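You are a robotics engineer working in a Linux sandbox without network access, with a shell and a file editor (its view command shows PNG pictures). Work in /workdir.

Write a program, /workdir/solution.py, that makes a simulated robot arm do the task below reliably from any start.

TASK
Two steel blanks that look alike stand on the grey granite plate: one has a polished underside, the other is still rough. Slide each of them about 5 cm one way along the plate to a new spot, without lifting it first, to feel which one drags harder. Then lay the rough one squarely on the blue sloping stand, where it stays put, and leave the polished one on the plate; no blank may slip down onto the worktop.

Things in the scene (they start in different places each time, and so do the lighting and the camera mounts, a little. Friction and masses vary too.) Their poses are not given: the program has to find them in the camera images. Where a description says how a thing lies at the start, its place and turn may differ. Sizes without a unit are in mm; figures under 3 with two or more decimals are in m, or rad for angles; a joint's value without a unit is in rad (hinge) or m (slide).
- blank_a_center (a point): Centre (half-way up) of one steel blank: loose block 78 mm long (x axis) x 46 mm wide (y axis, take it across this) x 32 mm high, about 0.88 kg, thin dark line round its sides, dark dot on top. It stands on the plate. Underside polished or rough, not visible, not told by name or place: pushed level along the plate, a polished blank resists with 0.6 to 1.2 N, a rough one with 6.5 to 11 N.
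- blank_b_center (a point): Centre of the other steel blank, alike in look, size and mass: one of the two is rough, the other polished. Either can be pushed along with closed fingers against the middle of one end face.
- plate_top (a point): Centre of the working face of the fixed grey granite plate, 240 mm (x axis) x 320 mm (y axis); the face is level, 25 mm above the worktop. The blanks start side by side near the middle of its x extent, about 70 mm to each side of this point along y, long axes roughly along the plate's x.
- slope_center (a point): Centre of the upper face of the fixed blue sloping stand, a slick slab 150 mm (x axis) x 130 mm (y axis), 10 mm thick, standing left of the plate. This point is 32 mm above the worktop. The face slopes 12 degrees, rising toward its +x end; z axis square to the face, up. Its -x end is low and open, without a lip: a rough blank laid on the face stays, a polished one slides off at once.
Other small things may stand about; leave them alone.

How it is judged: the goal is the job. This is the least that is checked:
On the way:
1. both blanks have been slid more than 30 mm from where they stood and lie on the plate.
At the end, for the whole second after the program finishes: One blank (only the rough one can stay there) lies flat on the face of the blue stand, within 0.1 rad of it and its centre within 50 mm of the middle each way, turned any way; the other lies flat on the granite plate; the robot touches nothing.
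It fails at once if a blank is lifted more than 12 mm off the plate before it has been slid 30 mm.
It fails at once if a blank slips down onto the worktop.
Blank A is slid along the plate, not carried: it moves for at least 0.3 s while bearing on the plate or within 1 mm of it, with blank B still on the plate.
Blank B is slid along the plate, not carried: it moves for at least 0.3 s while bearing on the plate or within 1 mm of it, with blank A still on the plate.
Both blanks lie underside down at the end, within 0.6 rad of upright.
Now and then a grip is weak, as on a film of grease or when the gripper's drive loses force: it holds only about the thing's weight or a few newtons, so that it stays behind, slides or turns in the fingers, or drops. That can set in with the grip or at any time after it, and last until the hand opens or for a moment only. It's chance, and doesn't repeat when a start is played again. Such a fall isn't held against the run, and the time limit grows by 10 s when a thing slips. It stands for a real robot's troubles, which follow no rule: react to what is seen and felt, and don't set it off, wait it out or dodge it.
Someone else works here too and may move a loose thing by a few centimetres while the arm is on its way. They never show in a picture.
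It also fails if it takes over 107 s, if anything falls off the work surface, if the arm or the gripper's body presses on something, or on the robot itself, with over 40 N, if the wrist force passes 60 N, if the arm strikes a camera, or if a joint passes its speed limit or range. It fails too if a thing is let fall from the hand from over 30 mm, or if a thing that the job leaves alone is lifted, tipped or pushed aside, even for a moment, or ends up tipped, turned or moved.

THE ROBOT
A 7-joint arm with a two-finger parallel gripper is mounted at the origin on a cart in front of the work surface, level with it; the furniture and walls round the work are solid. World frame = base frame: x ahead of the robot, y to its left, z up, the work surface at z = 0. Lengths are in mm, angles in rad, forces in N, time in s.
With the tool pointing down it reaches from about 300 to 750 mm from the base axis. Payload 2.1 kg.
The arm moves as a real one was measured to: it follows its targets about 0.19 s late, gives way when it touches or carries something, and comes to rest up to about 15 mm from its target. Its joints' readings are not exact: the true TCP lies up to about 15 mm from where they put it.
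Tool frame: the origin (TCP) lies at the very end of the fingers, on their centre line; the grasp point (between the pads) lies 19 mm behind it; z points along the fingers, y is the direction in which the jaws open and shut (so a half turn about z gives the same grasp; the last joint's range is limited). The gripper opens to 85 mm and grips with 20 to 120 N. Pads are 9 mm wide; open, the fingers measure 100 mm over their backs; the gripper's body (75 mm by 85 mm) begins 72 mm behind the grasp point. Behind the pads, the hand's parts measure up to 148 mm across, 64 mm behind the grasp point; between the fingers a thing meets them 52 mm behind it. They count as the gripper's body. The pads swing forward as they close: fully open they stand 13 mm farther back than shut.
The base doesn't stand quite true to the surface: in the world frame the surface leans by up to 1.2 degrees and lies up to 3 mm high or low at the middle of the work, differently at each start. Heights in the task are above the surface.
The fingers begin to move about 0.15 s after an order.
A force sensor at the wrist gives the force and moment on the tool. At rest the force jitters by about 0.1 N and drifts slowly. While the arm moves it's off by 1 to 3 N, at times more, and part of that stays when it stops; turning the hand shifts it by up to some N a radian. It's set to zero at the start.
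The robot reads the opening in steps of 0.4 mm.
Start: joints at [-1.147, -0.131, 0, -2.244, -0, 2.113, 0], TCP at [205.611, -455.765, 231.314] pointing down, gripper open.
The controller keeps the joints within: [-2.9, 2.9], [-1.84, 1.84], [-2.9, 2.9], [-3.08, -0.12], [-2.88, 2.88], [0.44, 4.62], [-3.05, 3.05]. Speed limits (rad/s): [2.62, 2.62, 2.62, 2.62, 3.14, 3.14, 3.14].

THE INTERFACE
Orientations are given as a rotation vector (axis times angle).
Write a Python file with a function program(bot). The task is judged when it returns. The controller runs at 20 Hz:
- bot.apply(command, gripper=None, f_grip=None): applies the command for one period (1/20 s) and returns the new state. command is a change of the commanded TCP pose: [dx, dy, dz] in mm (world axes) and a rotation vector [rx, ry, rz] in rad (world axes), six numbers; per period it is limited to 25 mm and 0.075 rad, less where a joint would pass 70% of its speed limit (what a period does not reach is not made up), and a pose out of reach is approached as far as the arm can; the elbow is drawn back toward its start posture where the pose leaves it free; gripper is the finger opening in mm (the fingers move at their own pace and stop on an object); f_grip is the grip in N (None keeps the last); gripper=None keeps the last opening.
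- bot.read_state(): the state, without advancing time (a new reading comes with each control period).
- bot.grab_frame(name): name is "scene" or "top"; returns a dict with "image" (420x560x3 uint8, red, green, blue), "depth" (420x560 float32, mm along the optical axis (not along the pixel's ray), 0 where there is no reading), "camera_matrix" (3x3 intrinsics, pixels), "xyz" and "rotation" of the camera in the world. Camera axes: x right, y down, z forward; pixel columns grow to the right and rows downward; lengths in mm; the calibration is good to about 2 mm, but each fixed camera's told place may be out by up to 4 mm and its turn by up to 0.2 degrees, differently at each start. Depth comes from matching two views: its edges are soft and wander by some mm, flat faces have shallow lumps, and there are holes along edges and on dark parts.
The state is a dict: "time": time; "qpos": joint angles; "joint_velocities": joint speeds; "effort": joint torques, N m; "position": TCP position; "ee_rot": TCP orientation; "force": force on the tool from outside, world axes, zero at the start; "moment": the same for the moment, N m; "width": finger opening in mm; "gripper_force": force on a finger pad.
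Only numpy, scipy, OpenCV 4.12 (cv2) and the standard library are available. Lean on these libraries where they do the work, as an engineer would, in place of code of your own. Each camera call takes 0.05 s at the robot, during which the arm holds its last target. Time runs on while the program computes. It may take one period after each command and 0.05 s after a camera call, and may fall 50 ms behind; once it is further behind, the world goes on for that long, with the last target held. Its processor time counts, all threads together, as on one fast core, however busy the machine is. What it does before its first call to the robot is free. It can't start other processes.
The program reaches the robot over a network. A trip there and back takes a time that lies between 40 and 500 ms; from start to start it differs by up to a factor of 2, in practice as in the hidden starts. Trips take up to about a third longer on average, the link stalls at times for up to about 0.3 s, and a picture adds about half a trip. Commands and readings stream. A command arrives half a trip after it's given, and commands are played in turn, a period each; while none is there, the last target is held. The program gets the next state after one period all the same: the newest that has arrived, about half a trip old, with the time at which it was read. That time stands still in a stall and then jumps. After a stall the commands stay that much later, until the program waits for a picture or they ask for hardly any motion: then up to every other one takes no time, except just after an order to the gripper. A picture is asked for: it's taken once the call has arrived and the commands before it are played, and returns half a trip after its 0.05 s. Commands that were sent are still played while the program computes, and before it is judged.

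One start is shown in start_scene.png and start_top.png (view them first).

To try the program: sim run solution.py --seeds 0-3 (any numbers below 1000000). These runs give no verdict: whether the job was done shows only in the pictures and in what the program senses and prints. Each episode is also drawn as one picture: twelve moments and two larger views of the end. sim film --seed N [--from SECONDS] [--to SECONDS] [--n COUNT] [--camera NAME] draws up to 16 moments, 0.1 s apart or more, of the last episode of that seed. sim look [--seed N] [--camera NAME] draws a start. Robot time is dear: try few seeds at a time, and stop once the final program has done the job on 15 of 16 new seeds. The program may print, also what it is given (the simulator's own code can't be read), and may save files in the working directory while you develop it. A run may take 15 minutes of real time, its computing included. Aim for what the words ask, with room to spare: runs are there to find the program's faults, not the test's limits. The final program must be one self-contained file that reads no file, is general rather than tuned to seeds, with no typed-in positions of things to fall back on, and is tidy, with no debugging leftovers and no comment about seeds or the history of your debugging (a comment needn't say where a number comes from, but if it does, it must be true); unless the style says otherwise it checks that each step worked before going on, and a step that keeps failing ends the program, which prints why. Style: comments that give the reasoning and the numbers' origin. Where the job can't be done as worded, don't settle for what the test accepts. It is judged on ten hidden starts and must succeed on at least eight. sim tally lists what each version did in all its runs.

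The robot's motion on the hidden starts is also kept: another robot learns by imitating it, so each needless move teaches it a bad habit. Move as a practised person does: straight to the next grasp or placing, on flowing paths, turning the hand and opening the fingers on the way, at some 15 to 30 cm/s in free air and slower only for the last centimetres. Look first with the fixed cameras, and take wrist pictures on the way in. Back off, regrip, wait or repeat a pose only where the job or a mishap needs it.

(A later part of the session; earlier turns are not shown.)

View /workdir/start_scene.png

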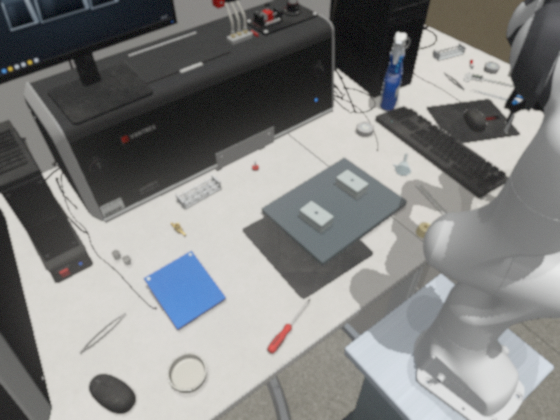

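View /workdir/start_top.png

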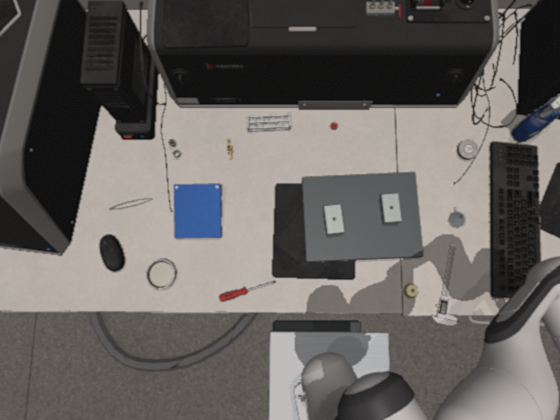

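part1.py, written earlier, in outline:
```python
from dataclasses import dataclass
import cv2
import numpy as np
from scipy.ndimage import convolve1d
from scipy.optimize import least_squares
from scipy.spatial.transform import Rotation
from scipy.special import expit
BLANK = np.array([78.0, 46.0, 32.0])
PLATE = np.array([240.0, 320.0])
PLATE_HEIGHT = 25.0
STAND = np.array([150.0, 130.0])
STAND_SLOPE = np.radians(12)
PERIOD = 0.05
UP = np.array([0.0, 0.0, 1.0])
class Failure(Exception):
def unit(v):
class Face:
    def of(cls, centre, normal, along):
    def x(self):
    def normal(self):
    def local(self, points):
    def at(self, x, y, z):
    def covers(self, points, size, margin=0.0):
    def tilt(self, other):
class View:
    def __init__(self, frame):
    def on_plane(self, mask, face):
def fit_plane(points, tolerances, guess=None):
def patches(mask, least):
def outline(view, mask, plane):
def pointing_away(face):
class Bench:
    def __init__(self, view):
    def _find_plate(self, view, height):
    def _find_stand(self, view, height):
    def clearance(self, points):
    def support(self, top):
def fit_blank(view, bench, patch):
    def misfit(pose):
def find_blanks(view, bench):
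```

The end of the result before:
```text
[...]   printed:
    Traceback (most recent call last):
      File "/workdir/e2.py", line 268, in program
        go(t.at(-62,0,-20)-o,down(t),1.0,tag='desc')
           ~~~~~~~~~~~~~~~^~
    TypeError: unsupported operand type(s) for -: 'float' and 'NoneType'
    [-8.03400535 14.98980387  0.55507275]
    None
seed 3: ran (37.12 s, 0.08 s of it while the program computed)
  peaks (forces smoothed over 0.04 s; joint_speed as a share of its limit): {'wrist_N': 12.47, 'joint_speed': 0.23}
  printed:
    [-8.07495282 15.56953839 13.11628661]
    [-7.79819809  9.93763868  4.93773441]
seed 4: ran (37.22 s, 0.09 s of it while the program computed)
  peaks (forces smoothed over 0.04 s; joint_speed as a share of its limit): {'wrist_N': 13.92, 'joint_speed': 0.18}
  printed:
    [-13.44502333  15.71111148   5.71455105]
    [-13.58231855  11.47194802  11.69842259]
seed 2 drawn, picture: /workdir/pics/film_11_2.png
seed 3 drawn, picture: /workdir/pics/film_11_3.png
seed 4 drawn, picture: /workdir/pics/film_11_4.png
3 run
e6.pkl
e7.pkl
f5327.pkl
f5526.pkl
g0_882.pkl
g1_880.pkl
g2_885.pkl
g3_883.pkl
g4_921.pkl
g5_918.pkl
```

```bash
cd /workdir; cat > p5.py <<'E'
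import pickle,glob,time,sys
from part1 import *
np.set_printoptions(precision=1,suppress=True,linewidth=200)
for fn in sys.argv[1:]:
  log,fr=pickle.load(open(fn,'rb'));b=Bench(View(fr[0][0]))
  for f,s,i in fr: v=View(f);print(i,s['width'],locate_fingers(v,b,s),b.plate.local(s['position']),[(str(b.plate.local(x.centre)),'%.1f'%np.degrees(np.arctan2(x.x[1],x.x[0]))) for x in find_blanks(v,b)])
  for p,r,s,tag in log[::3]:
    if tag not in('hover','over','rise','away'): print('%.2f'%s['time'],tag,b.plate.local(p),b.plate.local(s['position']),s['force'],s['moment']*10,'%.1f %.1f'%(s['width'],s['gripper_force']))
E
python3 p5.py data/f5327.pkl;python3 p5.py data/f5526.pkl | grep -v -E 'desc|up|back|open|close'
```

View /workdir/pics/film_11_2.png

```text
0 85.49799999999999 None [-326.9 -313.2  213.6] [('[-17.4  68.2  32. ]', '4.1'), ('[ 10.4 -78.   30.3]', '-8.1')]
54 0.0 [-8.1 15.6 13.1] [-53.9 -62.8  70.7] [('[-17.3  67.   32.1]', '4.8'), ('[  8.1 -79.1  29.8]', '-7.4')]
243 14.184 [-7.8  9.9  4.9] [-76.8  63.2  68.4] [('[-17.   68.1  32.1]', '3.5')]
440 85.104 None [41.4 57.8 67. ] [('[37.8 72.7 30.5]', '3.7'), ('[ 71.4 -87.1  31.8]', '-10.5')]
492 42.552 None [42.2 61.6  8. ] [('[37.4 74.6 30.6]', '5.6'), ('[ 71.7 -88.4  31.7]', '-9.8')]
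528 42.552 None [43.7 62.4 13.7] [('[36.9 68.2 36.7]', '-30.8'), ('[ 70.2 -89.6  31.7]', '-7.2')]
634 85.104 None [52.6 60.7 63.4] [('[36.4 75.3 31. ]', '2.8'), ('[ 70.4 -89.1  31.7]', '-9.6')]
3.81 desc [-50.6 -66.8  68.2] [-53.9 -62.8  70.7] [-0.5  0.1 -0.4] [-0.   0.7  0. ] 0.0 0.0
3.94 desc [-50.1 -67.7  64.1] [-53.8 -62.7  70.6] [-0.7  0.2 -0.5] [ 0.1  0.7 -0. ] 0.0 0.0
4.09 desc [-48.9 -70.6  51.5] [-53.8 -62.6  70.6] [-0.6  0.2 -0.4] [0.1 0.6 0. ] 0.0 0.0
4.25 desc [-47.  -74.8  32.6] [-53.8 -62.7  70.6] [-0.6  0.2 -0.4] [ 0.1  0.7 -0. ] 0.0 0.0
4.40 desc [-45.1 -79.   13.7] [-53.7 -63.3  69.9] [-0.6 -0.1  0.2] [-0.   0.7 -0. ] 0.0 0.0
4.55 desc [-43.8 -81.8   1.1] [-52.4 -64.9  64.3] [-0.3  0.5  0.4] [ 0.1  0.6 -0. ] 0.0 0.0
4.70 desc [-43.4 -82.7  -3. ] [-51.7 -67.8  51. ] [-0.2  0.3  0.7] [0.2 0.7 0. ] 0.0 0.0
4.85 touch [-43.4 -82.7  -4. ] [-51.1 -71.6  32.4] [-0.6  0.5 -1.5] [-0.   0.7  0. ] 0.0 0.0
4.99 touch [-43.4 -82.7  -5.5] [-50.3 -74.6  15.5] [-0.7 -0.2 -0.9] [-0.   0.7 -0.1] 0.0 0.0
5.16 touch [-43.4 -82.7  -7. ] [-48.8 -76.9   2.1] [-0.2 -0.3 -1.1] [-0.1  0.6 -0.1] 0.0 0.0
5.31 touch [-43.4 -82.7  -8.5] [-47.2 -77.9  -1.5] [-0.3 -0.   0.3] [0.3 1.4 0.1] -0.0 0.4
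5.44 touch [-43.4 -82.7 -10. ] [-46.1 -78.5  -0.9] [-0.2 -0.2 -0.1] [-0.   0.5 -0. ] 0.0 0.0
5.58 touch [-43.4 -82.7 -11.5] [-46.2 -78.4  -1.6] [-1.   0.4  3.2] [1.4 3.1 0. ] -0.0 2.0
5.74 touch [-43.4 -82.7 -13. ] [-46.  -78.6  -1.6] [-0.9  0.6  2.8] [1.8 2.8 0.1] -0.0 1.5
5.88 touch [-43.4 -82.7 -14.5] [-45.9 -78.7  -1.6] [-1.1  0.9  3.4] [2.5 3.1 0.1] -0.0 2.0
6.03 touch [-43.4 -82.7 -16. ] [-45.7 -78.9  -1.6] [-1.3  1.   4. ] [3.  3.4 0.1] -0.0 2.2
6.19 touch [-43.4 -82.7 -17.5] [-45.6 -79.   -1.6] [-1.4  1.3  5.3] [3.7 4.2 0.1] -0.0 2.8
6.33 touch [-43.4 -82.7 -19. ] [-45.4 -79.1  -1.6] [-1.8  1.5  6.1] [4.4 4.9 0.1] -0.0 3.2
6.49 touchhold [-43.4 -82.7 -19. ] [-45.3 -79.2  -1.7] [-2.3  1.7  7.9] [5.3 6.5 0.1] -0.0 4.1
6.61 touchhold [-43.4 -82.7 -19. ] [-45.3 -79.2  -1.7] [-2.8  2.2  9.7] [6.4 7.9 0.1] -0.0 4.9
6.81 touchhold [-43.4 -82.7 -19. ] [-44.9 -79.5  -1.7] [-2.6  2.   9.3] [6.  6.7 0.1] -0.0 4.7
6.96 touchhold [-43.4 -82.7 -19. ] [-44.9 -79.6  -1.7] [-3.2  2.3 10.7] [7.  8.3 0.1] -0.0 5.5
7.08 up [-43.4 -82.7 -17.9] [-44.9 -79.6  -1.8] [-3.6  2.3 11.7] [7.8 9.6 0.1] -0.0 6.0
7.25 up [-43.4 -82.7 -13.2] [-44.8 -79.6  -1.7] [-3.   2.2 11. ] [7.8 8.4 0.1] -0.0 5.7
7.40 up [-43.4 -82.7  -7. ] [-44.8 -79.7  -1.7] [-3.1  2.1 10.8] [7.2 8.  0.1] -0.0 5.7
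7.55 up [-43.4 -82.7  -3.4] [-44.7 -79.7  -1.7] [-3.1  2.  11. ] [7.  8.5 0.1] -0.0 5.7
7.70 push [-41.6 -83.   -3. ] [-44.6 -79.9  -1.6] [-1.9  1.5  7.1] [5.4 4.9 0.1] -0.0 3.7
7.83 push [-36.1 -84.   -3. ] [-44.4 -80.2  -1.5] [-0.3  0.6  2.4] [ 2.5  0.7 -0. ] -0.0 1.4
7.99 push [-30.7 -85.   -3. ] [-44.7 -81.2  -1.4] [-0.5  0.2  0.5] [ 0.8  0.5 -0. ] -0.0 0.4
8.13 push [-25.2 -86.   -3. ] [-45.1 -82.1  -1.4] [-0.7 -0.3  0. ] [0.5 0.7 0. ] -0.0 0.2
8.31 push [-19.8 -87.   -3. ] [-42.8 -82.9  -0.4] [-0.7 -0.2 -0.1] [0.2 0.9 0. ] 0.0 0.0
8.45 push [-14.3 -88.   -3. ] [-37.6 -83.8   0.6] [-0.6 -0.1 -0.4] [ 0.3  0.9 -0. ] 0.0 0.0
8.56 push [ -8.9 -89.1  -3. ] [-33.2 -84.5   0.7] [-0.2  0.  -0.7] [0.5 1.3 0. ] 0.0 0.1
8.76 push [ -3.4 -90.1  -3. ] [-26.2 -86.1  -0.3] [-1.4  0.4 -0.4] [0.9 3.2 0.1] 0.0 0.4
8.91 push [  2.1 -91.1  -3. ] [-20.7 -87.3  -0.6] [-1.4 -0.1 -0.3] [0.8 3.3 0.1] 0.0 0.4
9.06 push [  7.5 -92.1  -3. ] [-15.2 -88.5  -0.6] [-1.1  0.5 -0.5] [0.6 3.2 0. ] 0.0 0.4
9.20 push [ 13.  -93.1  -3. ] [-10.1 -89.5  -0.6] [-1.4  0.  -0.3] [0.5 3.3 0. ] 0.0 0.4
9.34 push [ 18.4 -94.1  -3. ] [ -5.  -90.5  -0.7] [-1.7 -0.1 -0.4] [ 0.6  3.2 -0.1] 0.0 0.4
9.48 push [ 23.9 -95.1  -3. ] [  0.1 -91.5  -0.7] [-1.3 -0.4  0. ] [0.5 3.2 0. ] 0.0 0.4
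9.63 push [ 29.4 -96.1  -3. ] [  5.4 -92.5  -0.7] [-1.4  0.2 -0.3] [0.6 3.1 0.1] 0.0 0.4
9.81 push [ 29.4 -96.1  -3. ] [ 11.7 -93.7  -0.7] [-1.2  0.1 -0.5] [0.5 3.2 0. ] 0.0 0.4
9.93 push [ 29.4 -96.1  -3. ] [ 15.9 -94.5  -0.7] [-0.9 -0.1 -0. ] [ 0.5  3.2 -0. ] 0.0 0.4
10.10 push [ 29.4 -96.1  -3. ] [ 22.2 -95.7  -0.7] [-1.   0.3 -0.6] [0.5 3.1 0. ] 0.0 0.4
10.24 push [ 29.4 -96.1  -3. ] [ 26.6 -96.5  -0.8] [-0.6 -0.5 -0.3] [0.5 2.6 0. ] 0.0 0.4
10.38 push [ 29.4 -96.1  -3. ] [ 28.2 -96.9  -1.2] [-1.3  0.1 -0.4] [ 0.5  2.9 -0. ] 0.0 0.4
10.53 back [ 26.6 -95.6  -3. ] [ 28.3 -97.   -1.4] [-1.5  0.2 -0.1] [0.9 3.2 0. ] -0.0 0.6
10.71 back [ 17.9 -94.   -3. ] [ 28.3 -97.   -1.4] [-1.6  0.2  0.1] [0.9 3.3 0.1] -0.0 0.6
10.82 back [ 12.8 -93.   -3. ] [ 28.3 -97.   -1.4] [-1.5  0.2  0.1] [0.8 3.4 0.1] -0.0 0.7
13.85 desc [-79.4  66.3  69.9] [-76.8  63.2  68.4] [-0.3 -0.2 -0.4] [ 0.2  0.5 -0.1] 14.2 0.0
13.99 desc [-79.   65.7  66.4] [-76.8  63.1  68.4] [-0.3 -0.  -0.3] [ 0.2  0.5 -0. ] 14.2 0.0
14.14 desc [-77.7  63.9  55.2] [-76.8  63.1  68.4] [-0.3  0.  -0.5] [ 0.3  0.5 -0. ] 14.2 0.0
14.28 desc [-75.8  61.2  38.5] [-76.8  63.1  68.4] [-0.3  0.1 -0.5] [0.2 0.6 0. ] 14.2 0.0
14.43 desc [-73.9  58.5  21.8] [-76.7  62.8  68.2] [-0.  -0.2 -0.3] [ 0.2  0.5 -0.1] 14.2 0.0
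14.59 desc [-72.6  56.7  10.6] [-76.7  62.1  65.7] [-0.7 -0.1  0.2] [ 0.3  0.7 -0. ] 14.2 0.0
14.71 desc [-72.1  56.1   7. ] [-76.4  61.3  58.9] [-0.9  0.1  0.3] [ 0.3  0.8 -0.1] 14.2 0.0
14.88 touch [-72.1  56.1   5.9] [-75.4  59.6  41.8] [-0.6 -0.2  0. ] [0.2 0.7 0. ] 14.2 0.0
15.03 touch [-72.1  56.1   4.4] [-75.8  58.4  24.1] [-0.8 -0.8 -1.2] [ 0.   0.7 -0.1] 14.2 0.0
15.20 touch [-72.1  56.1   2.9] [-77.4  57.8  10.2] [-0.6 -0.2 -0.5] [-0.   0.7 -0. ] 14.2 0.0
15.32 touch [-72.1  56.1   1.4] [-77.1  57.8   7.2] [-0.5 -0.  -0.5] [0.1 0.6 0. ] 14.2 0.0
15.49 touch [-72.1  56.1  -0.1] [-75.9  57.7   7.2] [-0.2 -0.2 -0.6] [0.1 0.5 0. ] 14.2 0.0
15.65 touch [-72.1  56.1  -1.6] [-75.5  57.7   6.9] [ 0.   0.1 -0.1] [0.1 0.6 0. ] 14.2 0.0
15.80 touch [-72.1  56.1  -3.1] [-75.5  57.7   5.7] [ 0.  -0.2 -0.2] [ 0.   0.6 -0.1] 14.2 0.0
15.91 touch [-72.1  56.1  -4.6] [-75.6  57.7   4.5] [-0.3 -0.1 -0.4] [0.  0.6 0. ] 14.2 0.0
16.10 touch [-72.1  56.1  -6.1] [-75.7  57.7   2.3] [-0.5 -0.1 -0.7] [ 0.1  0.7 -0. ] 14.2 0.0
16.25 touch [-72.1  56.1  -7.6] [-75.8  57.7   0.8] [-0.4 -0.1  0. ] [ 0.   0.6 -0. ] 14.2 0.0
16.36 touch [-72.1  56.1  -9.1] [-75.8  57.7  -0.3] [-0.5 -0.3 -0.2] [0.1 0.6 0. ] 14.2 0.0
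16.55 touch [-72.1  56.1 -10.6] [-75.4  57.6  -0.4] [-1.4  0.1  2.5] [ 0.6  3.5 -0. ] 14.2 1.5
16.69 touch [-72.1  56.1 -12.1] [-75.2  57.5  -0.5] [-1.8  0.1  3.2] [ 0.7  4.  -0.1] 14.2 1.8
16.83 touch [-72.1  56.1 -13.6] [-75.   57.5  -0.5] [-2.3  0.2  4.3] [ 0.9  5.4 -0.1] 14.2 2.5
17.00 touch [-72.1  56.1 -15.1] [-74.9  57.4  -0.5] [-2.1  0.3  4.9] [ 0.8  5.2 -0.1] 14.2 2.6
17.13 touchhold [-72.1  56.1 -16.1] [-74.5  57.3  -0.6] [-2.5  0.4  6.3] [ 1.1  7.1 -0.1] 14.2 3.4
17.28 touchhold [-72.1  56.1 -16.1] [-74.1  57.3  -0.6] [-2.9  0.5  7.7] [ 1.5  8.2 -0.1] 14.2 4.2
17.43 touchhold [-72.1  56.1 -16.1] [-74.1  57.3  -0.6] [-3.4  0.7  9. ] [ 1.7  9.5 -0. ] 14.2 4.6
17.59 touchhold [-72.1  56.1 -16.1] [-74.1  57.3  -0.7] [-3.6  0.8  9.7] [ 2.  10.5 -0.1] 14.2 5.0
17.73 up [-72.1  56.1 -16. ] [-74.1  57.2  -0.7] [-3.7  0.9  9.8] [ 2.1 10.6 -0.1] 14.2 5.1
17.89 up [-72.1  56.1 -12.8] [-74.1  57.3  -0.7] [-3.7  0.8 10.1] [ 2.2 10.7 -0.1] 14.2 5.2
17.99 up [-72.1  56.1  -4.6] [-73.8  57.2  -0.7] [-3.8  1.  10.5] [ 2.5 10.6 -0.1] 14.2 5.5
18.20 up [-72.1  56.1   3.6] [-73.8  57.2  -0.7] [-3.8  0.8 10.7] [ 2.3 10.9 -0.2] 14.2 5.4
18.33 up [-72.1  56.1   6.8] [-73.8  57.2  -0.7] [-3.8  0.8 10.6] [ 2.3 11.  -0. ] 14.2 5.5
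18.49 push [-68.4  56.2   6.9] [-73.4  57.1  -0.5] [-1.3  0.1  3.6] [ 1.   3.9 -0.1] 14.2 1.9
18.65 push [-62.9  56.4   6.9] [-72.7  56.8  -0.1] [-0.3  0.1 -0.5] [0.2 0.9 0. ] 14.2 0.0
18.80 push [-57.3  56.5   6.9] [-71.   56.2   0.8] [-0.2  0.1 -0.5] [ 0.1  0.7 -0. ] 14.2 0.0
18.91 push [-51.8  56.7   6.9] [-69.7  55.9   1.5] [-0.2 -0.  -0.4] [ 0.2  1.  -0. ] 14.2 0.0
19.10 push [-46.3  56.9   6.9] [-64.8  55.9   4.1] [-0.6 -0.  -0.6] [0.2 1.  0. ] 14.2 0.0
19.25 push [-40.7  57.    6.9] [-59.5  56.1   7. ] [-0.5 -0.3  0.2] [0.2 1.  0. ] 14.2 0.0
19.40 push [-35.2  57.2   6.9] [-56.3  56.4   8.5] [-2.8 -1.1  0.3] [-2.   7.9 -0.4] 14.2 1.3
19.53 push [-29.6  57.4   6.9] [-55.4  56.1   8.5] [-3.  -0.9 -0.2] [-1.5  8.3 -0.3] 14.2 1.3
19.68 push [-24.1  57.5   6.9] [-51.8  55.7   8.5] [-3.1 -0.2  0.6] [-1.   8.9  0. ] 14.2 1.5
19.82 push [-18.5  57.7   6.9] [-46.8  56.1   8.5] [-2.9 -0.8  0.3] [-1.3  8.8 -0. ] 14.2 1.4
19.98 push [-13.   57.9   6.9] [-41.2  56.5   8.5] [-3.6 -0.4  1. ] [-1.1  8.8  0. ] 14.2 1.5
20.12 push [-7.4 58.   6.9] [-35.9  56.8   8.5] [-3.5 -0.9 -0.1] [-1.   8.9 -0. ] 14.2 1.5
20.26 push [-1.9 58.2  6.9] [-30.6  57.1   8.5] [-3.2 -0.8  0.2] [-1.   8.8  0.1] 14.2 1.4
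20.45 push [ 1.8 58.3  6.9] [-23.6  57.4   8.5] [-3.4 -0.5  0.1] [-0.9  8.8  0.1] 14.2 1.4
20.60 push [ 1.8 58.3  6.9] [-18.1  57.7   8.5] [-3.3 -0.4  0.5] [-0.9  8.8  0.1] 14.2 1.5
20.75 push [ 1.8 58.3  6.9] [-12.6  58.    8.4] [-3.6 -0.8  0.5] [-0.9  8.7  0.1] 14.2 1.4
20.90 push [ 1.8 58.3  6.9] [-7.1 58.2  8.4] [-2.9 -0.3  0.6] [-0.8  8.4  0. ] 14.2 1.4
21.04 push [ 1.8 58.3  6.9] [-3.8 58.2  8.3] [-3.3  0.   0.9] [-0.5  8.7  0.2] 14.2 1.5
21.18 back [ 1.7 58.3  6.9] [-3.2 58.2  8.4] [-3.5 -0.1  0.9] [-0.2  8.9  0.2] 14.2 1.5
21.34 back [-3.6 58.1  6.9] [-3.2 58.2  8.3] [-3.4 -0.2  1. ] [-0.2  8.7  0.2] 14.2 1.4
21.49 back [-12.4  57.9   6.9] [-3.2 58.2  8.3] [-3.3 -0.2  1.2] [-0.2  8.7  0.1] 14.2 1.4
21.65 back [-15.2  57.8   6.9] [-3.2 58.2  8.3] [-3.5 -0.2  1.1] [-0.1  8.8  0.2] 14.2 1.4
24.32 gdesc [39.8 59.5 66.6] [41.4 57.8 67.1] [-0.5  0.2 -0.4] [0.2 1.  0. ] 85.1 0.0
24.46 gdesc [40.1 59.6 62.9] [41.5 57.8 67.1] [-0.5  0.2 -0.4] [0.1 1.1 0. ] 85.1 0.0
24.57 gdesc [40.9 60.1 53.8] [41.5 57.8 67.1] [-0.5  0.2 -0.4] [0.2 1.  0. ] 85.1 0.0
24.75 gdesc [42.  60.7 40.5] [41.5 57.8 67.2] [-0.4  0.1 -0.4] [0.2 1.  0. ] 85.1 0.0
24.90 gdesc [43.2 61.4 26. ] [41.3 57.9 66.7] [-0.3  0.2 -0.2] [0.1 1.  0.1] 85.1 0.0
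25.07 gdesc [44.2 62.  13.9] [39.8 58.4 63.3] [-0.  -0.1 -0.3] [ 0.1  0.9 -0. ] 85.1 0.0
25.22 gdesc [44.8 62.4  6.6] [36.9 59.6 55.8] [ 0.1  0.5 -0.3] [ 0.1  1.  -0. ] 85.1 0.0
25.38 gdesc [45.  62.5  4.4] [36.3 60.8 42. ] [0.1 0.1 0.1] [ 0.   0.8 -0. ] 85.1 0.0
25.52 gdesc [45.  62.5  4.3] [37.  61.8 27.9] [-0.2 -0.1 -0.4] [ 0.1  0.7 -0. ] 85.1 0.0
25.68 close [45.  62.5  4.3] [37.7 62.5 15.1] [-0.2 -0.6 -0.1] [ 0.1  0.6 -0. ] 85.1 0.0
25.80 close [45.  62.5  4.3] [38.4 62.9  8.5] [-0.1  0.2 -0.3] [ 0.   0.5 -0. ] 85.1 0.0
25.97 close [45.  62.5  4.3] [39.4 62.9  5.8] [ 0.   0.  -0.9] [ 0.1  0.6 -0.1] 85.1 0.0
26.12 close [45.  62.5  4.3] [40.5 62.7  6.4] [-0.4  0.3 -0.4] [0.  0.7 0. ] 85.1 0.0
26.28 close [45.  62.5  4.3] [40.9 62.7  6.7] [-0.4  0.2 -0.6] [ 0.   0.6 -0. ] 61.5 0.0
26.43 close [45.  62.5  4.3] [42.1 61.4  8.2] [ 2.1 -0.7 -4.4] [-1.2 -4.8 -0.3] 42.6 85.4
26.57 close [45.  62.5  4.3] [42.2 61.6  8. ] [-1.8 -0.4  2.1] [-3.5  5.3 -0.1] 42.6 86.3
26.73 close [45.  62.5  4.3] [42.2 61.6  8. ] [-1.8 -0.3  2.3] [-3.2  5.3 -0.1] 42.6 86.3
27.45 lift [45.  62.5  4.4] [42.2 61.6  8. ] [-1.8 -0.2  2.2] [-3.1  5.3 -0.1] 42.6 86.3
27.59 lift [45.  62.5  7.6] [42.2 61.6  8. ] [-1.7 -0.3  2.2] [-3.2  5.3 -0.1] 42.6 86.3
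27.75 lift [45.  62.5 16.2] [42.2 61.6  8. ] [-1.9 -0.3  2.2] [-3.1  5.3 -0.1] 42.6 86.3
27.88 lift [45.  62.5 26.8] [42.2 61.6  8. ] [-1.7 -0.4  2.2] [-3.1  5.3 -0.1] 42.6 86.3
28.03 lift [45.  62.5 33.8] [42.3 61.6  8. ] [-2.2 -0.1  1.9] [-2.9  6.1 -0.1] 42.6 86.3
28.20 lift [45.  62.5 35.3] [42.4 61.6  8.1] [-1.7 -0.3 -1.8] [-2.8  5.  -0.1] 42.6 85.9
28.35 lift [45.  62.5 35.3] [42.5 61.6  8.3] [-0.4 -0.5 -7.6] [-2.1  1.5 -0.1] 42.6 85.3
28.45 lift [45.  62.5 35.3] [42.6 61.7  8.4] [-0.   0.2 -9.8] [-0.3  0.6 -0. ] 42.6 85.1
28.65 lift [45.  62.5 35.3] [43.2 62.3 10.9] [-0.1 -0.1 -9.6] [-0.2  0.5 -0. ] 42.6 85.1
28.77 lift [45.  62.5 35.3] [43.6 62.4 12.9] [-0.   0.2 -9. ] [-0.3  0.4 -0. ] 42.6 85.1
28.93 lift [45.  62.5 35.3] [43.8 62.4 13.8] [-0.   0.  -9.5] [-0.4  0.5 -0. ] 42.6 85.1
29.09 lift [45.  62.5 35.3] [43.7 62.4 13.8] [ 0.   0.  -9.4] [-0.3  0.6  0. ] 42.6 85.1
29.83 set [45.  62.5 34.7] [43.7 62.4 13.7] [-0.   0.2 -9.4] [-0.3  0.5 -0. ] 42.6 85.1
29.96 set [45.  62.5 32.7] [43.7 62.4 13.7] [-0.   0.1 -9.4] [-0.4  0.5  0. ] 42.6 85.1
30.11 set [45.  62.5 30.7] [43.7 62.4 13.7] [ 0.1  0.2 -9.3] [-0.3  0.5 -0. ] 42.6 85.1
30.27 set [45.  62.5 28.7] [43.7 62.4 13.7] [ 0.   0.  -9.4] [-0.3  0.5 -0. ] 42.6 85.1
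30.41 set [45.  62.5 26.7] [43.7 62.4 13.7] [-0.1  0.1 -9.5] [-0.3  0.5  0. ] 42.6 85.1
30.57 set [45.  62.5 24.7] [43.7 62.4 13.7] [-0.1  0.1 -9.3] [-0.3  0.5 -0. ] 42.6 85.1
30.71 set [45.  62.5 22.7] [43.7 62.4 13.7] [ 0.   0.1 -9.4] [-0.3  0.5  0. ] 42.6 85.1
30.87 set [45.  62.5 20.7] [43.5 62.4 13.5] [ 0.1  0.2 -9.2] [-0.3  0.4  0. ] 42.6 85.1
31.00 set [45.  62.5 18.7] [43.  62.5 12.5] [ 0.1  0.2 -9.1] [-0.3  0.3 -0.1] 42.6 85.1
31.16 set [45.  62.5 16.7] [41.9 62.7 10.4] [-0.  -0.2 -9. ] [-0.3  0.2  0. ] 42.6 85.1
31.33 set [45.  62.5 14.7] [40.7 62.9  8.3] [-1.3  0.1 -5.2] [-0.5  2.9 -0. ] 42.6 85.7
31.48 set [45.  62.5 12.7] [40.7 62.9  8.3] [-0.2  0.1 -6.6] [-0.8 -0.3 -0.1] 42.6 85.4
31.61 set [45.  62.5 10.7] [40.7 62.9  8.3] [-0.2  0.  -6.6] [-0.8 -0.4 -0. ] 42.6 85.4
31.77 set [45.  62.5  8.7] [40.7 62.9  8.2] [-0.7  0.  -5.3] [-0.8  0.6 -0.1] 42.6 85.4
31.90 set [45.  62.5  6.7] [40.7 62.9  8.2] [-1.   0.1 -4.3] [-0.8  1.5 -0.1] 42.6 85.5
32.07 set [45.  62.5  4.7] [40.7 62.9  8.2] [-1.3  0.3 -3. ] [-0.7  2.6 -0.1] 42.6 85.7
32.23 set [45.  62.5  2.7] [40.6 62.9  8.1] [-1.7  0.2 -1.8] [-0.8  3.7 -0. ] 42.6 85.9
32.38 sethold [45.  62.5  2. ] [40.6 62.9  8.1] [-2.1  0.2 -0.6] [-0.9  4.5 -0. ] 42.6 86.0
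32.52 sethold [45.  62.5  2. ] [40.6 62.9  8.1] [-2.4  0.2  0.5] [-0.8  5.3 -0. ] 42.6 86.1
32.67 sethold [45.  62.5  2. ] [40.6 62.9  8. ] [-2.7  0.3  1.7] [-0.8  6.3 -0.1] 42.6 86.2
32.83 sethold [45.  62.5  2. ] [40.6 62.9  8. ] [-2.9  0.3  2. ] [-0.9  6.6 -0. ] 42.6 86.3
32.96 sethold [45.  62.5  2. ] [40.6 62.9  8. ] [-2.8  0.4  2.1] [-0.9  6.6 -0. ] 42.6 86.3
33.12 open [45.  62.5  2. ] [40.6 62.9  8. ] [-2.9  0.4  2.1] [-0.8  6.6 -0. ] 42.6 86.3
33.27 open [45.  62.5  2. ] [40.6 62.9  8. ] [-2.8  0.4  2.2] [-0.8  6.6  0. ] 42.6 86.3
33.39 open [45.  62.5  2. ] [40.6 62.9  8. ] [-2.8  0.4  2.1] [-0.8  6.6 -0.1] 42.6 86.3
33.57 open [45.  62.5  2. ] [40.6 62.9  8. ] [-2.7  0.3  2.1] [-0.9  6.6  0. ] 42.6 86.3
33.72 open [45.  62.5  2. ] [40.8 62.9  5. ] [-0.   0.3 -0.4] [0.1 0.6 0.1] 63.4 0.0
33.86 open [45.  62.5  2. ] [41.  62.9  4.2] [-0.3  0.2 -0.2] [0.1 0.7 0. ] 84.3 0.0
33.98 open [45.  62.5  2. ] [41.1 62.9  4.2] [-0.2  0.1 -0.3] [ 0.1  0.6 -0. ] 85.1 0.0
0 85.49799999999999 None [-263.6 -464.8  194.8] [('[ 3.4 70.4 32.6]', '-12.1'), ('[ 13.2 -67.6  31.3]', '-18.0')]
54 0.0 [-13.4  15.7   5.7] [-52.8 -57.2  71.4] [('[ 3.1 70.2 31.1]', '-10.2'), ('[ 12.7 -68.2  33.9]', '-16.6')]
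261 14.184 [-13.6  11.5  11.7] [-51.9  71.7  67.9] []
451 85.104 None [70.3 58.7 61.1] [('[57.7 67.4 30.2]', '-15.2'), ('[ 74.8 -76.2  31.7]', '-16.9')]
503 43.339999999999996 None [69.4 56.5  0.8] [('[55.3 63.  31.2]', '-49.9'), ('[ 71.5 -78.2  31. ]', '-17.6')]
539 43.339999999999996 None [73.5 57.2  8.1] [('[62.8 68.3 36.6]', '-13.6'), ('[ 72.2 -76.6  29.8]', '-14.6')]
629 85.104 None [80.  58.  56.2] [('[ 73.1 -77.9  30.9]', '-19.1'), ('[58.3 68.4 30.4]', '-13.6')]
4.94 touch [-32.2 -71.8   4.7] [-48.  -61.9  56. ] [ 0.2 -0.1  0.2] [ 0.1 -0.2  0.1] 0.0 0.0
5.12 touch [-32.2 -71.8   3.2] [-44.5 -66.5  34.7] [ 0.9  0.2 -0.7] [ 0.1 -0.2  0. ] 0.0 0.0
5.30 touch [-32.2 -71.8   1.7] [-41.  -69.6  16.3] [ 0.8  0.1 -0.5] [-0.1 -0.4 -0. ] 0.0 0.0
5.42 touch [-32.2 -71.8   0.2] [-39.2 -70.4   8.7] [ 0.6 -0.2 -0.5] [-0.  -0.4  0. ] 0.0 0.0
5.57 touch [-32.2 -71.8  -1.3] [-37.6 -70.4   6.2] [ 0.9  0.  -0.1] [ 0.  -0.5  0. ] 0.0 0.0
5.75 touch [-32.2 -71.8  -2.8] [-36.7 -70.4   6.2] [ 0.7  0.  -0. ] [ 0.1 -0.3 -0. ] 0.0 0.0
5.89 touch [-32.2 -71.8  -4.3] [-36.5 -70.6   5.7] [ 0.6 -0.2 -0. ] [ 0.1 -0.3  0. ] 0.0 0.0
6.04 touch [-32.2 -71.8  -5.8] [-36.4 -71.    4.3] [ 0.9  0.  -0.3] [ 0.2 -0.3  0. ] 0.0 0.0
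6.18 touch [-32.2 -71.8  -7.3] [-36.4 -71.2   2.7] [ 0.8 -0.3 -0. ] [ 0.1 -0.4  0.1] 0.0 0.0
6.35 touch [-32.2 -71.8  -8.8] [-36.5 -71.5   0.9] [ 0.4 -0.7  0.2] [-0.  -0.3  0.1] 0.0 0.0
6.48 touch [-32.2 -71.8 -10.3] [-36.4 -71.7  -0.5] [ 0.6 -0.2 -0.1] [ 0.1 -0.4  0. ] 0.0 0.0
6.63 touch [-32.2 -71.8 -11.8] [-36.2 -71.8  -1.1] [ 0.3 -0.2  2.1] [0.8 1.1 0. ] -0.0 0.9
6.79 touch [-32.2 -71.8 -13.3] [-36.1 -71.8  -1.2] [-0.2  0.2  3.7] [1.7 3.  0. ] -0.0 1.8
6.95 touch [-32.2 -71.8 -14.8] [-36.  -71.8  -1.2] [-0.2  0.4  5.1] [2.3 3.8 0.1] -0.0 2.4
7.10 touch [-32.2 -71.8 -16.3] [-35.7 -71.9  -1.2] [-0.3  0.3  4.7] [ 2.5  3.4 -0. ] -0.0 2.2
7.22 touch [-32.2 -71.8 -17.8] [-35.4 -72.   -1.2] [-0.4  0.5  5.5] [2.9 4.1 0. ] -0.0 2.6
7.36 touch [-32.2 -71.8 -19.3] [-35.4 -72.   -1.3] [-0.9  1.   7.5] [ 3.8  6.3 -0. ] -0.0 3.7
7.53 touchhold [-32.2 -71.8 -19.3] [-35.3 -72.1  -1.3] [-1.1  1.1  8.1] [ 3.8  6.6 -0.1] -0.0 4.1
7.68 touchhold [-32.2 -71.8 -19.3] [-34.7 -72.2  -1.3] [-1.2  1.   8.2] [ 4.1  6.5 -0. ] -0.0 4.3
7.84 touchhold [-32.2 -71.8 -19.3] [-34.7 -72.2  -1.3] [-1.7  1.3 10. ] [ 4.7  8.7 -0.1] -0.0 5.1
8.00 touchhold [-32.2 -71.8 -19.3] [-34.7 -72.2  -1.4] [-2.3  1.6 11.6] [ 5.  10.4 -0.2] -0.0 5.9
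8.75 push [-30.3 -72.1   5.7] [-34.2 -72.3  -1.3] [-1.9  1.1  9.8] [ 3.8  8.7 -0.1] -0.0 5.0
8.90 push [-24.8 -72.9   5.7] [-33.9 -72.4  -1.1] [-0.2  0.5  4.1] [ 2.1  3.2 -0. ] -0.0 2.0
9.03 push [-19.3 -73.7   5.7] [-33.4 -72.7  -0.8] [ 0.8 -0.2 -0.1] [ 0.3 -0.2  0.1] 0.0 0.0
9.20 push [-13.9 -74.5   5.7] [-31.5 -73.3   0.3] [0.5 0.1 0.3] [ 0.3 -0.2 -0. ] 0.0 0.0
9.33 push [ -8.4 -75.3   5.7] [-29.7 -73.4   1.5] [ 0.7 -0.1  0.1] [ 0.3  0.  -0. ] 0.0 0.0
9.48 push [ -2.9 -76.1   5.7] [-25.8 -73.9   3.9] [0.9 0.  0.3] [ 0.5 -0.   0. ] 0.0 0.0
9.60 push [  2.6 -76.9   5.7] [-21.7 -74.6   6.4] [ 0.6 -0.2  0.3] [ 0.4 -0.1  0. ] 0.0 0.0
9.80 push [  8.1 -77.7   5.7] [-16.9 -75.4   7.7] [-0.2 -0.3  0.6] [1.4 3.  0.1] 0.0 0.6
9.94 push [ 13.6 -78.5   5.7] [-12.6 -75.9   7.8] [-0.2  0.2  0.4] [1.5 2.5 0.1] 0.0 0.5
10.09 push [ 19.1 -79.3   5.7] [ -7.2 -76.7   7.8] [-0.6  0.   0.1] [1.3 2.6 0. ] 0.0 0.5
10.20 push [ 24.6 -80.2   5.7] [ -3.2 -77.4   7.8] [-0.1  0.8  0.5] [ 1.3  2.5 -0.1] 0.0 0.5
10.38 push [ 30.1 -81.    5.7] [  3.6 -78.4   7.8] [-0.3  0.2 -0.1] [1.1 2.5 0. ] 0.0 0.5
10.54 push [ 35.6 -81.8   5.7] [  9.3 -79.3   7.8] [-0.6  0.1  0. ] [ 1.1  2.6 -0.1] 0.0 0.5
10.70 push [ 41.1 -82.6   5.7] [ 15.  -80.1   7.9] [-0.2 -0.1  0. ] [1.2 2.6 0. ] 0.0 0.5
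10.84 push [ 41.1 -82.6   5.7] [ 20.2 -80.9   7.9] [-0.4 -0.2  0.3] [ 1.1  2.6 -0. ] 0.0 0.5
10.98 push [ 41.1 -82.6   5.7] [ 25.3 -81.6   7.9] [0.1 0.4 0.3] [1.1 2.5 0. ] 0.0 0.5
11.14 push [ 41.1 -82.6   5.7] [ 31.1 -82.5   7.9] [-0.1  0.1  0.6] [1.1 2.6 0. ] 0.0 0.5
11.30 push [ 41.1 -82.6   5.7] [ 36.7 -83.3   7.9] [-0.2  0.   0.3] [1.  2.1 0. ] 0.0 0.4
11.43 push [ 41.1 -82.6   5.7] [ 39.6 -83.6   7.5] [-0.1  0.2  0.2] [1.  2.1 0.1] 0.0 0.4
15.98 touch [-43.1  64.1   0. ] [-50.3  66.4  39.7] [ 0.5 -0.7 -0.2] [ 0.3 -0.3  0. ] 14.2 0.0
16.14 touch [-43.1  64.1  -1.5] [-49.1  64.2  18.7] [ 0.8 -0.3 -0.5] [ 0.1 -0.3  0.1] 14.2 0.0
16.28 touch [-43.1  64.1  -3. ] [-49.4  62.8   5.5] [ 0.4 -0.3 -0.7] [ 0.1 -0.3  0.1] 14.2 0.0
16.43 touch [-43.1  64.1  -4.5] [-48.9  62.6   1. ] [ 0.6 -0.2 -0. ] [ 0.3 -0.3  0. ] 14.2 0.0
16.58 touch [-43.1  64.1  -6. ] [-47.7  63.1   1.4] [ 1.1 -0.4 -0.1] [ 0.3 -0.5  0. ] 14.2 0.0
16.71 touch [-43.1  64.1  -7.5] [-47.4  63.2   1.5] [ 0.9 -0.1  0.1] [ 0.3 -0.4  0. ] 14.2 0.0
16.89 touch [-43.1  64.1  -9. ] [-47.2  63.2   0.5] [ 0.5 -0.3 -0. ] [ 0.2 -0.3  0.1] 14.2 0.0
17.04 touch [-43.1  64.1 -10.5] [-47.1  63.1  -0.8] [-0.5 -0.1  3.7] [-0.  3.  0.] 14.2 1.6
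17.18 touch [-43.1  64.1 -12. ] [-46.9  63.1  -0.7] [-0.2 -0.   2.4] [ 0.4  1.9 -0. ] 14.2 1.1
17.34 touch [-43.1  64.1 -13.5] [-46.9  63.1  -0.7] [-0.6  0.1  3.5] [ 0.6  3.3 -0. ] 14.2 1.7
17.48 touch [-43.1  64.1 -15. ] [-46.7  63.2  -0.8] [-0.5 -0.   4.4] [0.6 3.8 0. ] 14.2 2.1
17.64 touch [-43.1  64.1 -16.5] [-46.6  63.2  -0.8] [-0.9  0.1  5.4] [ 0.9  5.2 -0. ] 14.2 2.7
17.79 touch [-43.1  64.1 -18. ] [-46.4  63.2  -0.8] [-1.1  0.2  6.4] [0.9 6.3 0.1] 14.2 3.2
17.94 touchhold [-43.1  64.1 -18.5] [-46.2  63.2  -0.9] [-1.3  0.2  7.3] [0.9 6.7 0.1] 14.2 3.7
18.05 touchhold [-43.1  64.1 -18.5] [-46.2  63.2  -0.9] [-1.7  0.1  8.2] [ 1.  8. -0.] 14.2 4.0
18.21 touchhold [-43.1  64.1 -18.5] [-46.   63.2  -0.9] [-2.  -0.1  9.4] [0.8 9.3 0. ] 14.2 4.6
18.38 touchhold [-43.1  64.1 -18.5] [-45.6  63.3  -0.9] [-1.6 -0.2  9.8] [0.8 8.6 0.1] 14.2 4.9
19.29 push [-37.6  63.8   1. ] [-45.3  63.3  -0.8] [-0.8 -0.2  6. ] [1.  5.6 0.1] 14.2 3.1
19.40 push [-32.   63.6   1. ] [-45.   63.2  -0.6] [0.3 0.  2. ] [1.2 1.3 0. ] 14.2 0.9
19.58 push [-26.5  63.4   1. ] [-44.5  62.7  -0.4] [ 0.7 -0.1  0. ] [ 0.4 -0.3  0. ] 14.2 0.0
19.74 push [-20.9  63.2   1. ] [-43.2  62.4   0.3] [ 0.2 -0.3 -0.4] [0.4 0.  0. ] 14.2 0.0
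19.88 push [-15.4  62.9   1. ] [-39.3  62.2   2.4] [ 0.8 -0.3  0.3] [0.5 0.  0. ] 14.2 0.0
20.01 push [-9.8 62.7  1. ] [-34.4  62.1   3.9] [ 1.2 -0.7 -0.1] [ 0.3 -0.1  0. ] 14.2 0.0
20.18 push [-4.3 62.5  1. ] [-28.5  62.1   4.1] [-2.2  0.7  3.2] [3.1 8.1 0.4] 14.2 1.6
20.32 push [ 1.2 62.2  1. ] [-26.3  62.7   4.1] [-2.3  0.7  2.4] [3.7 8.5 0.4] 14.2 1.7
20.48 push [ 6.8 62.   1. ] [-22.6  62.6   4.1] [-2.5  0.9  1.5] [2.4 8.1 0. ] 14.2 1.5
20.61 push [12.3 61.8  1. ] [-18.   62.3   4.1] [-2.7  0.5  2.2] [ 2.3  8.6 -0.1] 14.2 1.7
20.79 push [17.9 61.5  1. ] [-11.1  62.    4.2] [-2.8  0.3  2.2] [ 2.   8.5 -0.1] 14.2 1.6
20.94 push [23.4 61.3  1. ] [-5.6 61.8  4.2] [-2.9  0.2  1.5] [ 1.9  8.5 -0.1] 14.2 1.6
21.05 push [29.  61.1  1. ] [-1.7 61.7  4.2] [-2.7  0.2  1.6] [ 1.9  8.5 -0.2] 14.2 1.6
21.23 push [30.8 61.   1. ] [ 5.  61.6  4.3] [-2.5  0.2  1.8] [ 1.7  8.4 -0.1] 14.2 1.6
21.34 push [30.8 61.   1. ] [ 9.  61.5  4.3] [-2.6  0.6  1.6] [ 1.8  8.4 -0.1] 14.2 1.6
21.54 push [30.8 61.   1. ] [16.2 61.4  4.3] [-3.   0.5  1.7] [ 1.8  8.5 -0.2] 14.2 1.6
21.66 push [30.8 61.   1. ] [20.5 61.3  4.3] [-2.1  0.7  1.9] [ 1.8  8.2 -0.2] 14.2 1.6
21.84 push [30.8 61.   1. ] [24.8 61.4  4.3] [-2.7  0.5  2.6] [ 1.5  8.7 -0.2] 14.2 1.7
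28.28 lift [73.2 58.5 -1.9] [69.4 56.5  0.8] [-0.6  0.2  2. ] [-0.2  4.3 -0.1] 43.3 87.7
28.44 lift [73.2 58.5  3.2] [69.4 56.5  0.8] [-0.5  0.2  1.9] [-0.1  4.4 -0.1] 43.3 87.7
28.59 lift [73.2 58.5 13.1] [69.4 56.5  0.9] [-0.5  0.2  2. ] [-0.1  4.4 -0. ] 43.3 87.7
28.74 lift [73.2 58.5 23. ] [69.4 56.5  0.9] [-0.5  0.   2. ] [-0.1  4.3 -0.1] 43.3 87.7
28.89 lift [73.2 58.5 28.1] [69.5 56.6  0.9] [-1.1  0.2  1.3] [-0.1  5.8 -0.1] 43.3 87.7
29.04 lift [73.2 58.5 28.6] [69.6 56.6  1. ] [-1.   0.1 -2.9] [ 0.   4.8 -0.2] 43.3 87.1
29.17 lift [73.2 58.5 28.6] [69.8 56.6  1.1] [ 0.1  0.  -6.8] [ 0.2  1.3 -0.1] 43.3 86.7
29.34 lift [73.2 58.5 28.6] [71.2 56.9  2.4] [ 0.3 -0.4 -8.5] [ 0.2 -0.4  0.1] 43.3 86.5
29.48 lift [73.2 58.5 28.6] [72.9 57.1  5.2] [ 0.7 -0.2 -7.9] [ 0.2 -0.7  0. ] 43.3 86.5
29.62 lift [73.2 58.5 28.6] [73.6 57.2  7.7] [ 0.6 -0.1 -8. ] [ 0.3 -0.5  0. ] 43.3 86.5
29.80 lift [73.2 58.5 28.6] [73.5 57.2  8.1] [ 0.5 -0.4 -8.5] [ 0.2 -0.3  0. ] 43.3 86.5
29.91 lift [73.2 58.5 28.6] [73.5 57.2  8.1] [ 0.5 -0.5 -8.4] [ 0.2 -0.4  0.1] 43.3 86.5
30.67 set [73.2 58.5 27.3] [73.5 57.2  8.1] [ 0.5 -0.4 -8.5] [ 0.2 -0.4  0.1] 43.3 86.5
30.84 set [73.2 58.5 25.3] [73.5 57.2  8.1] [ 0.6 -0.4 -8.4] [ 0.2 -0.4  0. ] 43.3 86.5
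31.01 set [73.2 58.5 23.3] [73.5 57.2  8.1] [ 0.5 -0.3 -8.5] [ 0.2 -0.4  0. ] 43.3 86.5
31.14 set [73.2 58.5 21.3] [73.5 57.2  8.1] [ 0.4 -0.3 -8.4] [ 0.2 -0.4  0.1] 43.3 86.5
31.31 set [73.2 58.5 19.3] [73.4 57.2  8.1] [ 0.4 -0.4 -8.5] [ 0.2 -0.5  0. ] 43.3 86.5
31.43 set [73.2 58.5 17.3] [73.4 57.2  8.1] [ 0.6 -0.3 -8.4] [ 0.2 -0.5  0. ] 43.3 86.5
31.59 set [73.2 58.5 15.3] [73.4 57.2  8.1] [ 0.5 -0.4 -8.6] [ 0.2 -0.5  0.1] 43.3 86.5
31.76 set [73.2 58.5 13.3] [73.3 57.2  7.8] [ 0.5 -0.2 -8.4] [ 0.2 -0.5  0. ] 43.3 86.5
31.90 set [73.2 58.5 11.3] [72.7 57.1  6.5] [ 0.7 -0.5 -8.4] [ 0.1 -0.6  0. ] 43.3 86.5
32.06 set [73.2 58.5  9.3] [71.8 56.9  4.4] [ 0.3 -0.4 -7.9] [ 0.2 -0.6  0.1] 43.3 86.5
32.21 set [73.2 58.5  7.3] [70.8 56.8  2.3] [ 0.6 -0.2 -8.1] [ 0.2 -0.7  0.1] 43.3 86.5
32.33 sethold [73.2 58.5  5.9] [70.2 56.7  1.1] [ 0.8  0.3 -6.3] [ 1.  -0.1 -0. ] 43.3 86.7
32.51 sethold [73.2 58.5  5.9] [70.2 56.7  1.1] [ 0.7  0.1 -6.5] [-0.1 -1.8  0.1] 43.3 86.8
32.66 sethold [73.2 58.5  5.9] [70.2 56.7  1. ] [ 0.5  0.3 -5.6] [ 0.1 -1.   0. ] 43.3 86.8
32.78 sethold [73.2 58.5  5.9] [70.2 56.7  1. ] [ 0.3  0.1 -4.5] [-0. -0. -0.] 43.3 86.8
32.95 sethold [73.2 58.5  5.9] [70.2 56.7  1. ] [ 0.3  0.2 -4.5] [-0. -0.  0.] 43.3 86.8
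33.10 sethold [73.2 58.5  5.9] [70.2 56.7  1. ] [ 0.2  0.2 -4.4] [-0.  0. -0.] 43.3 86.8
```

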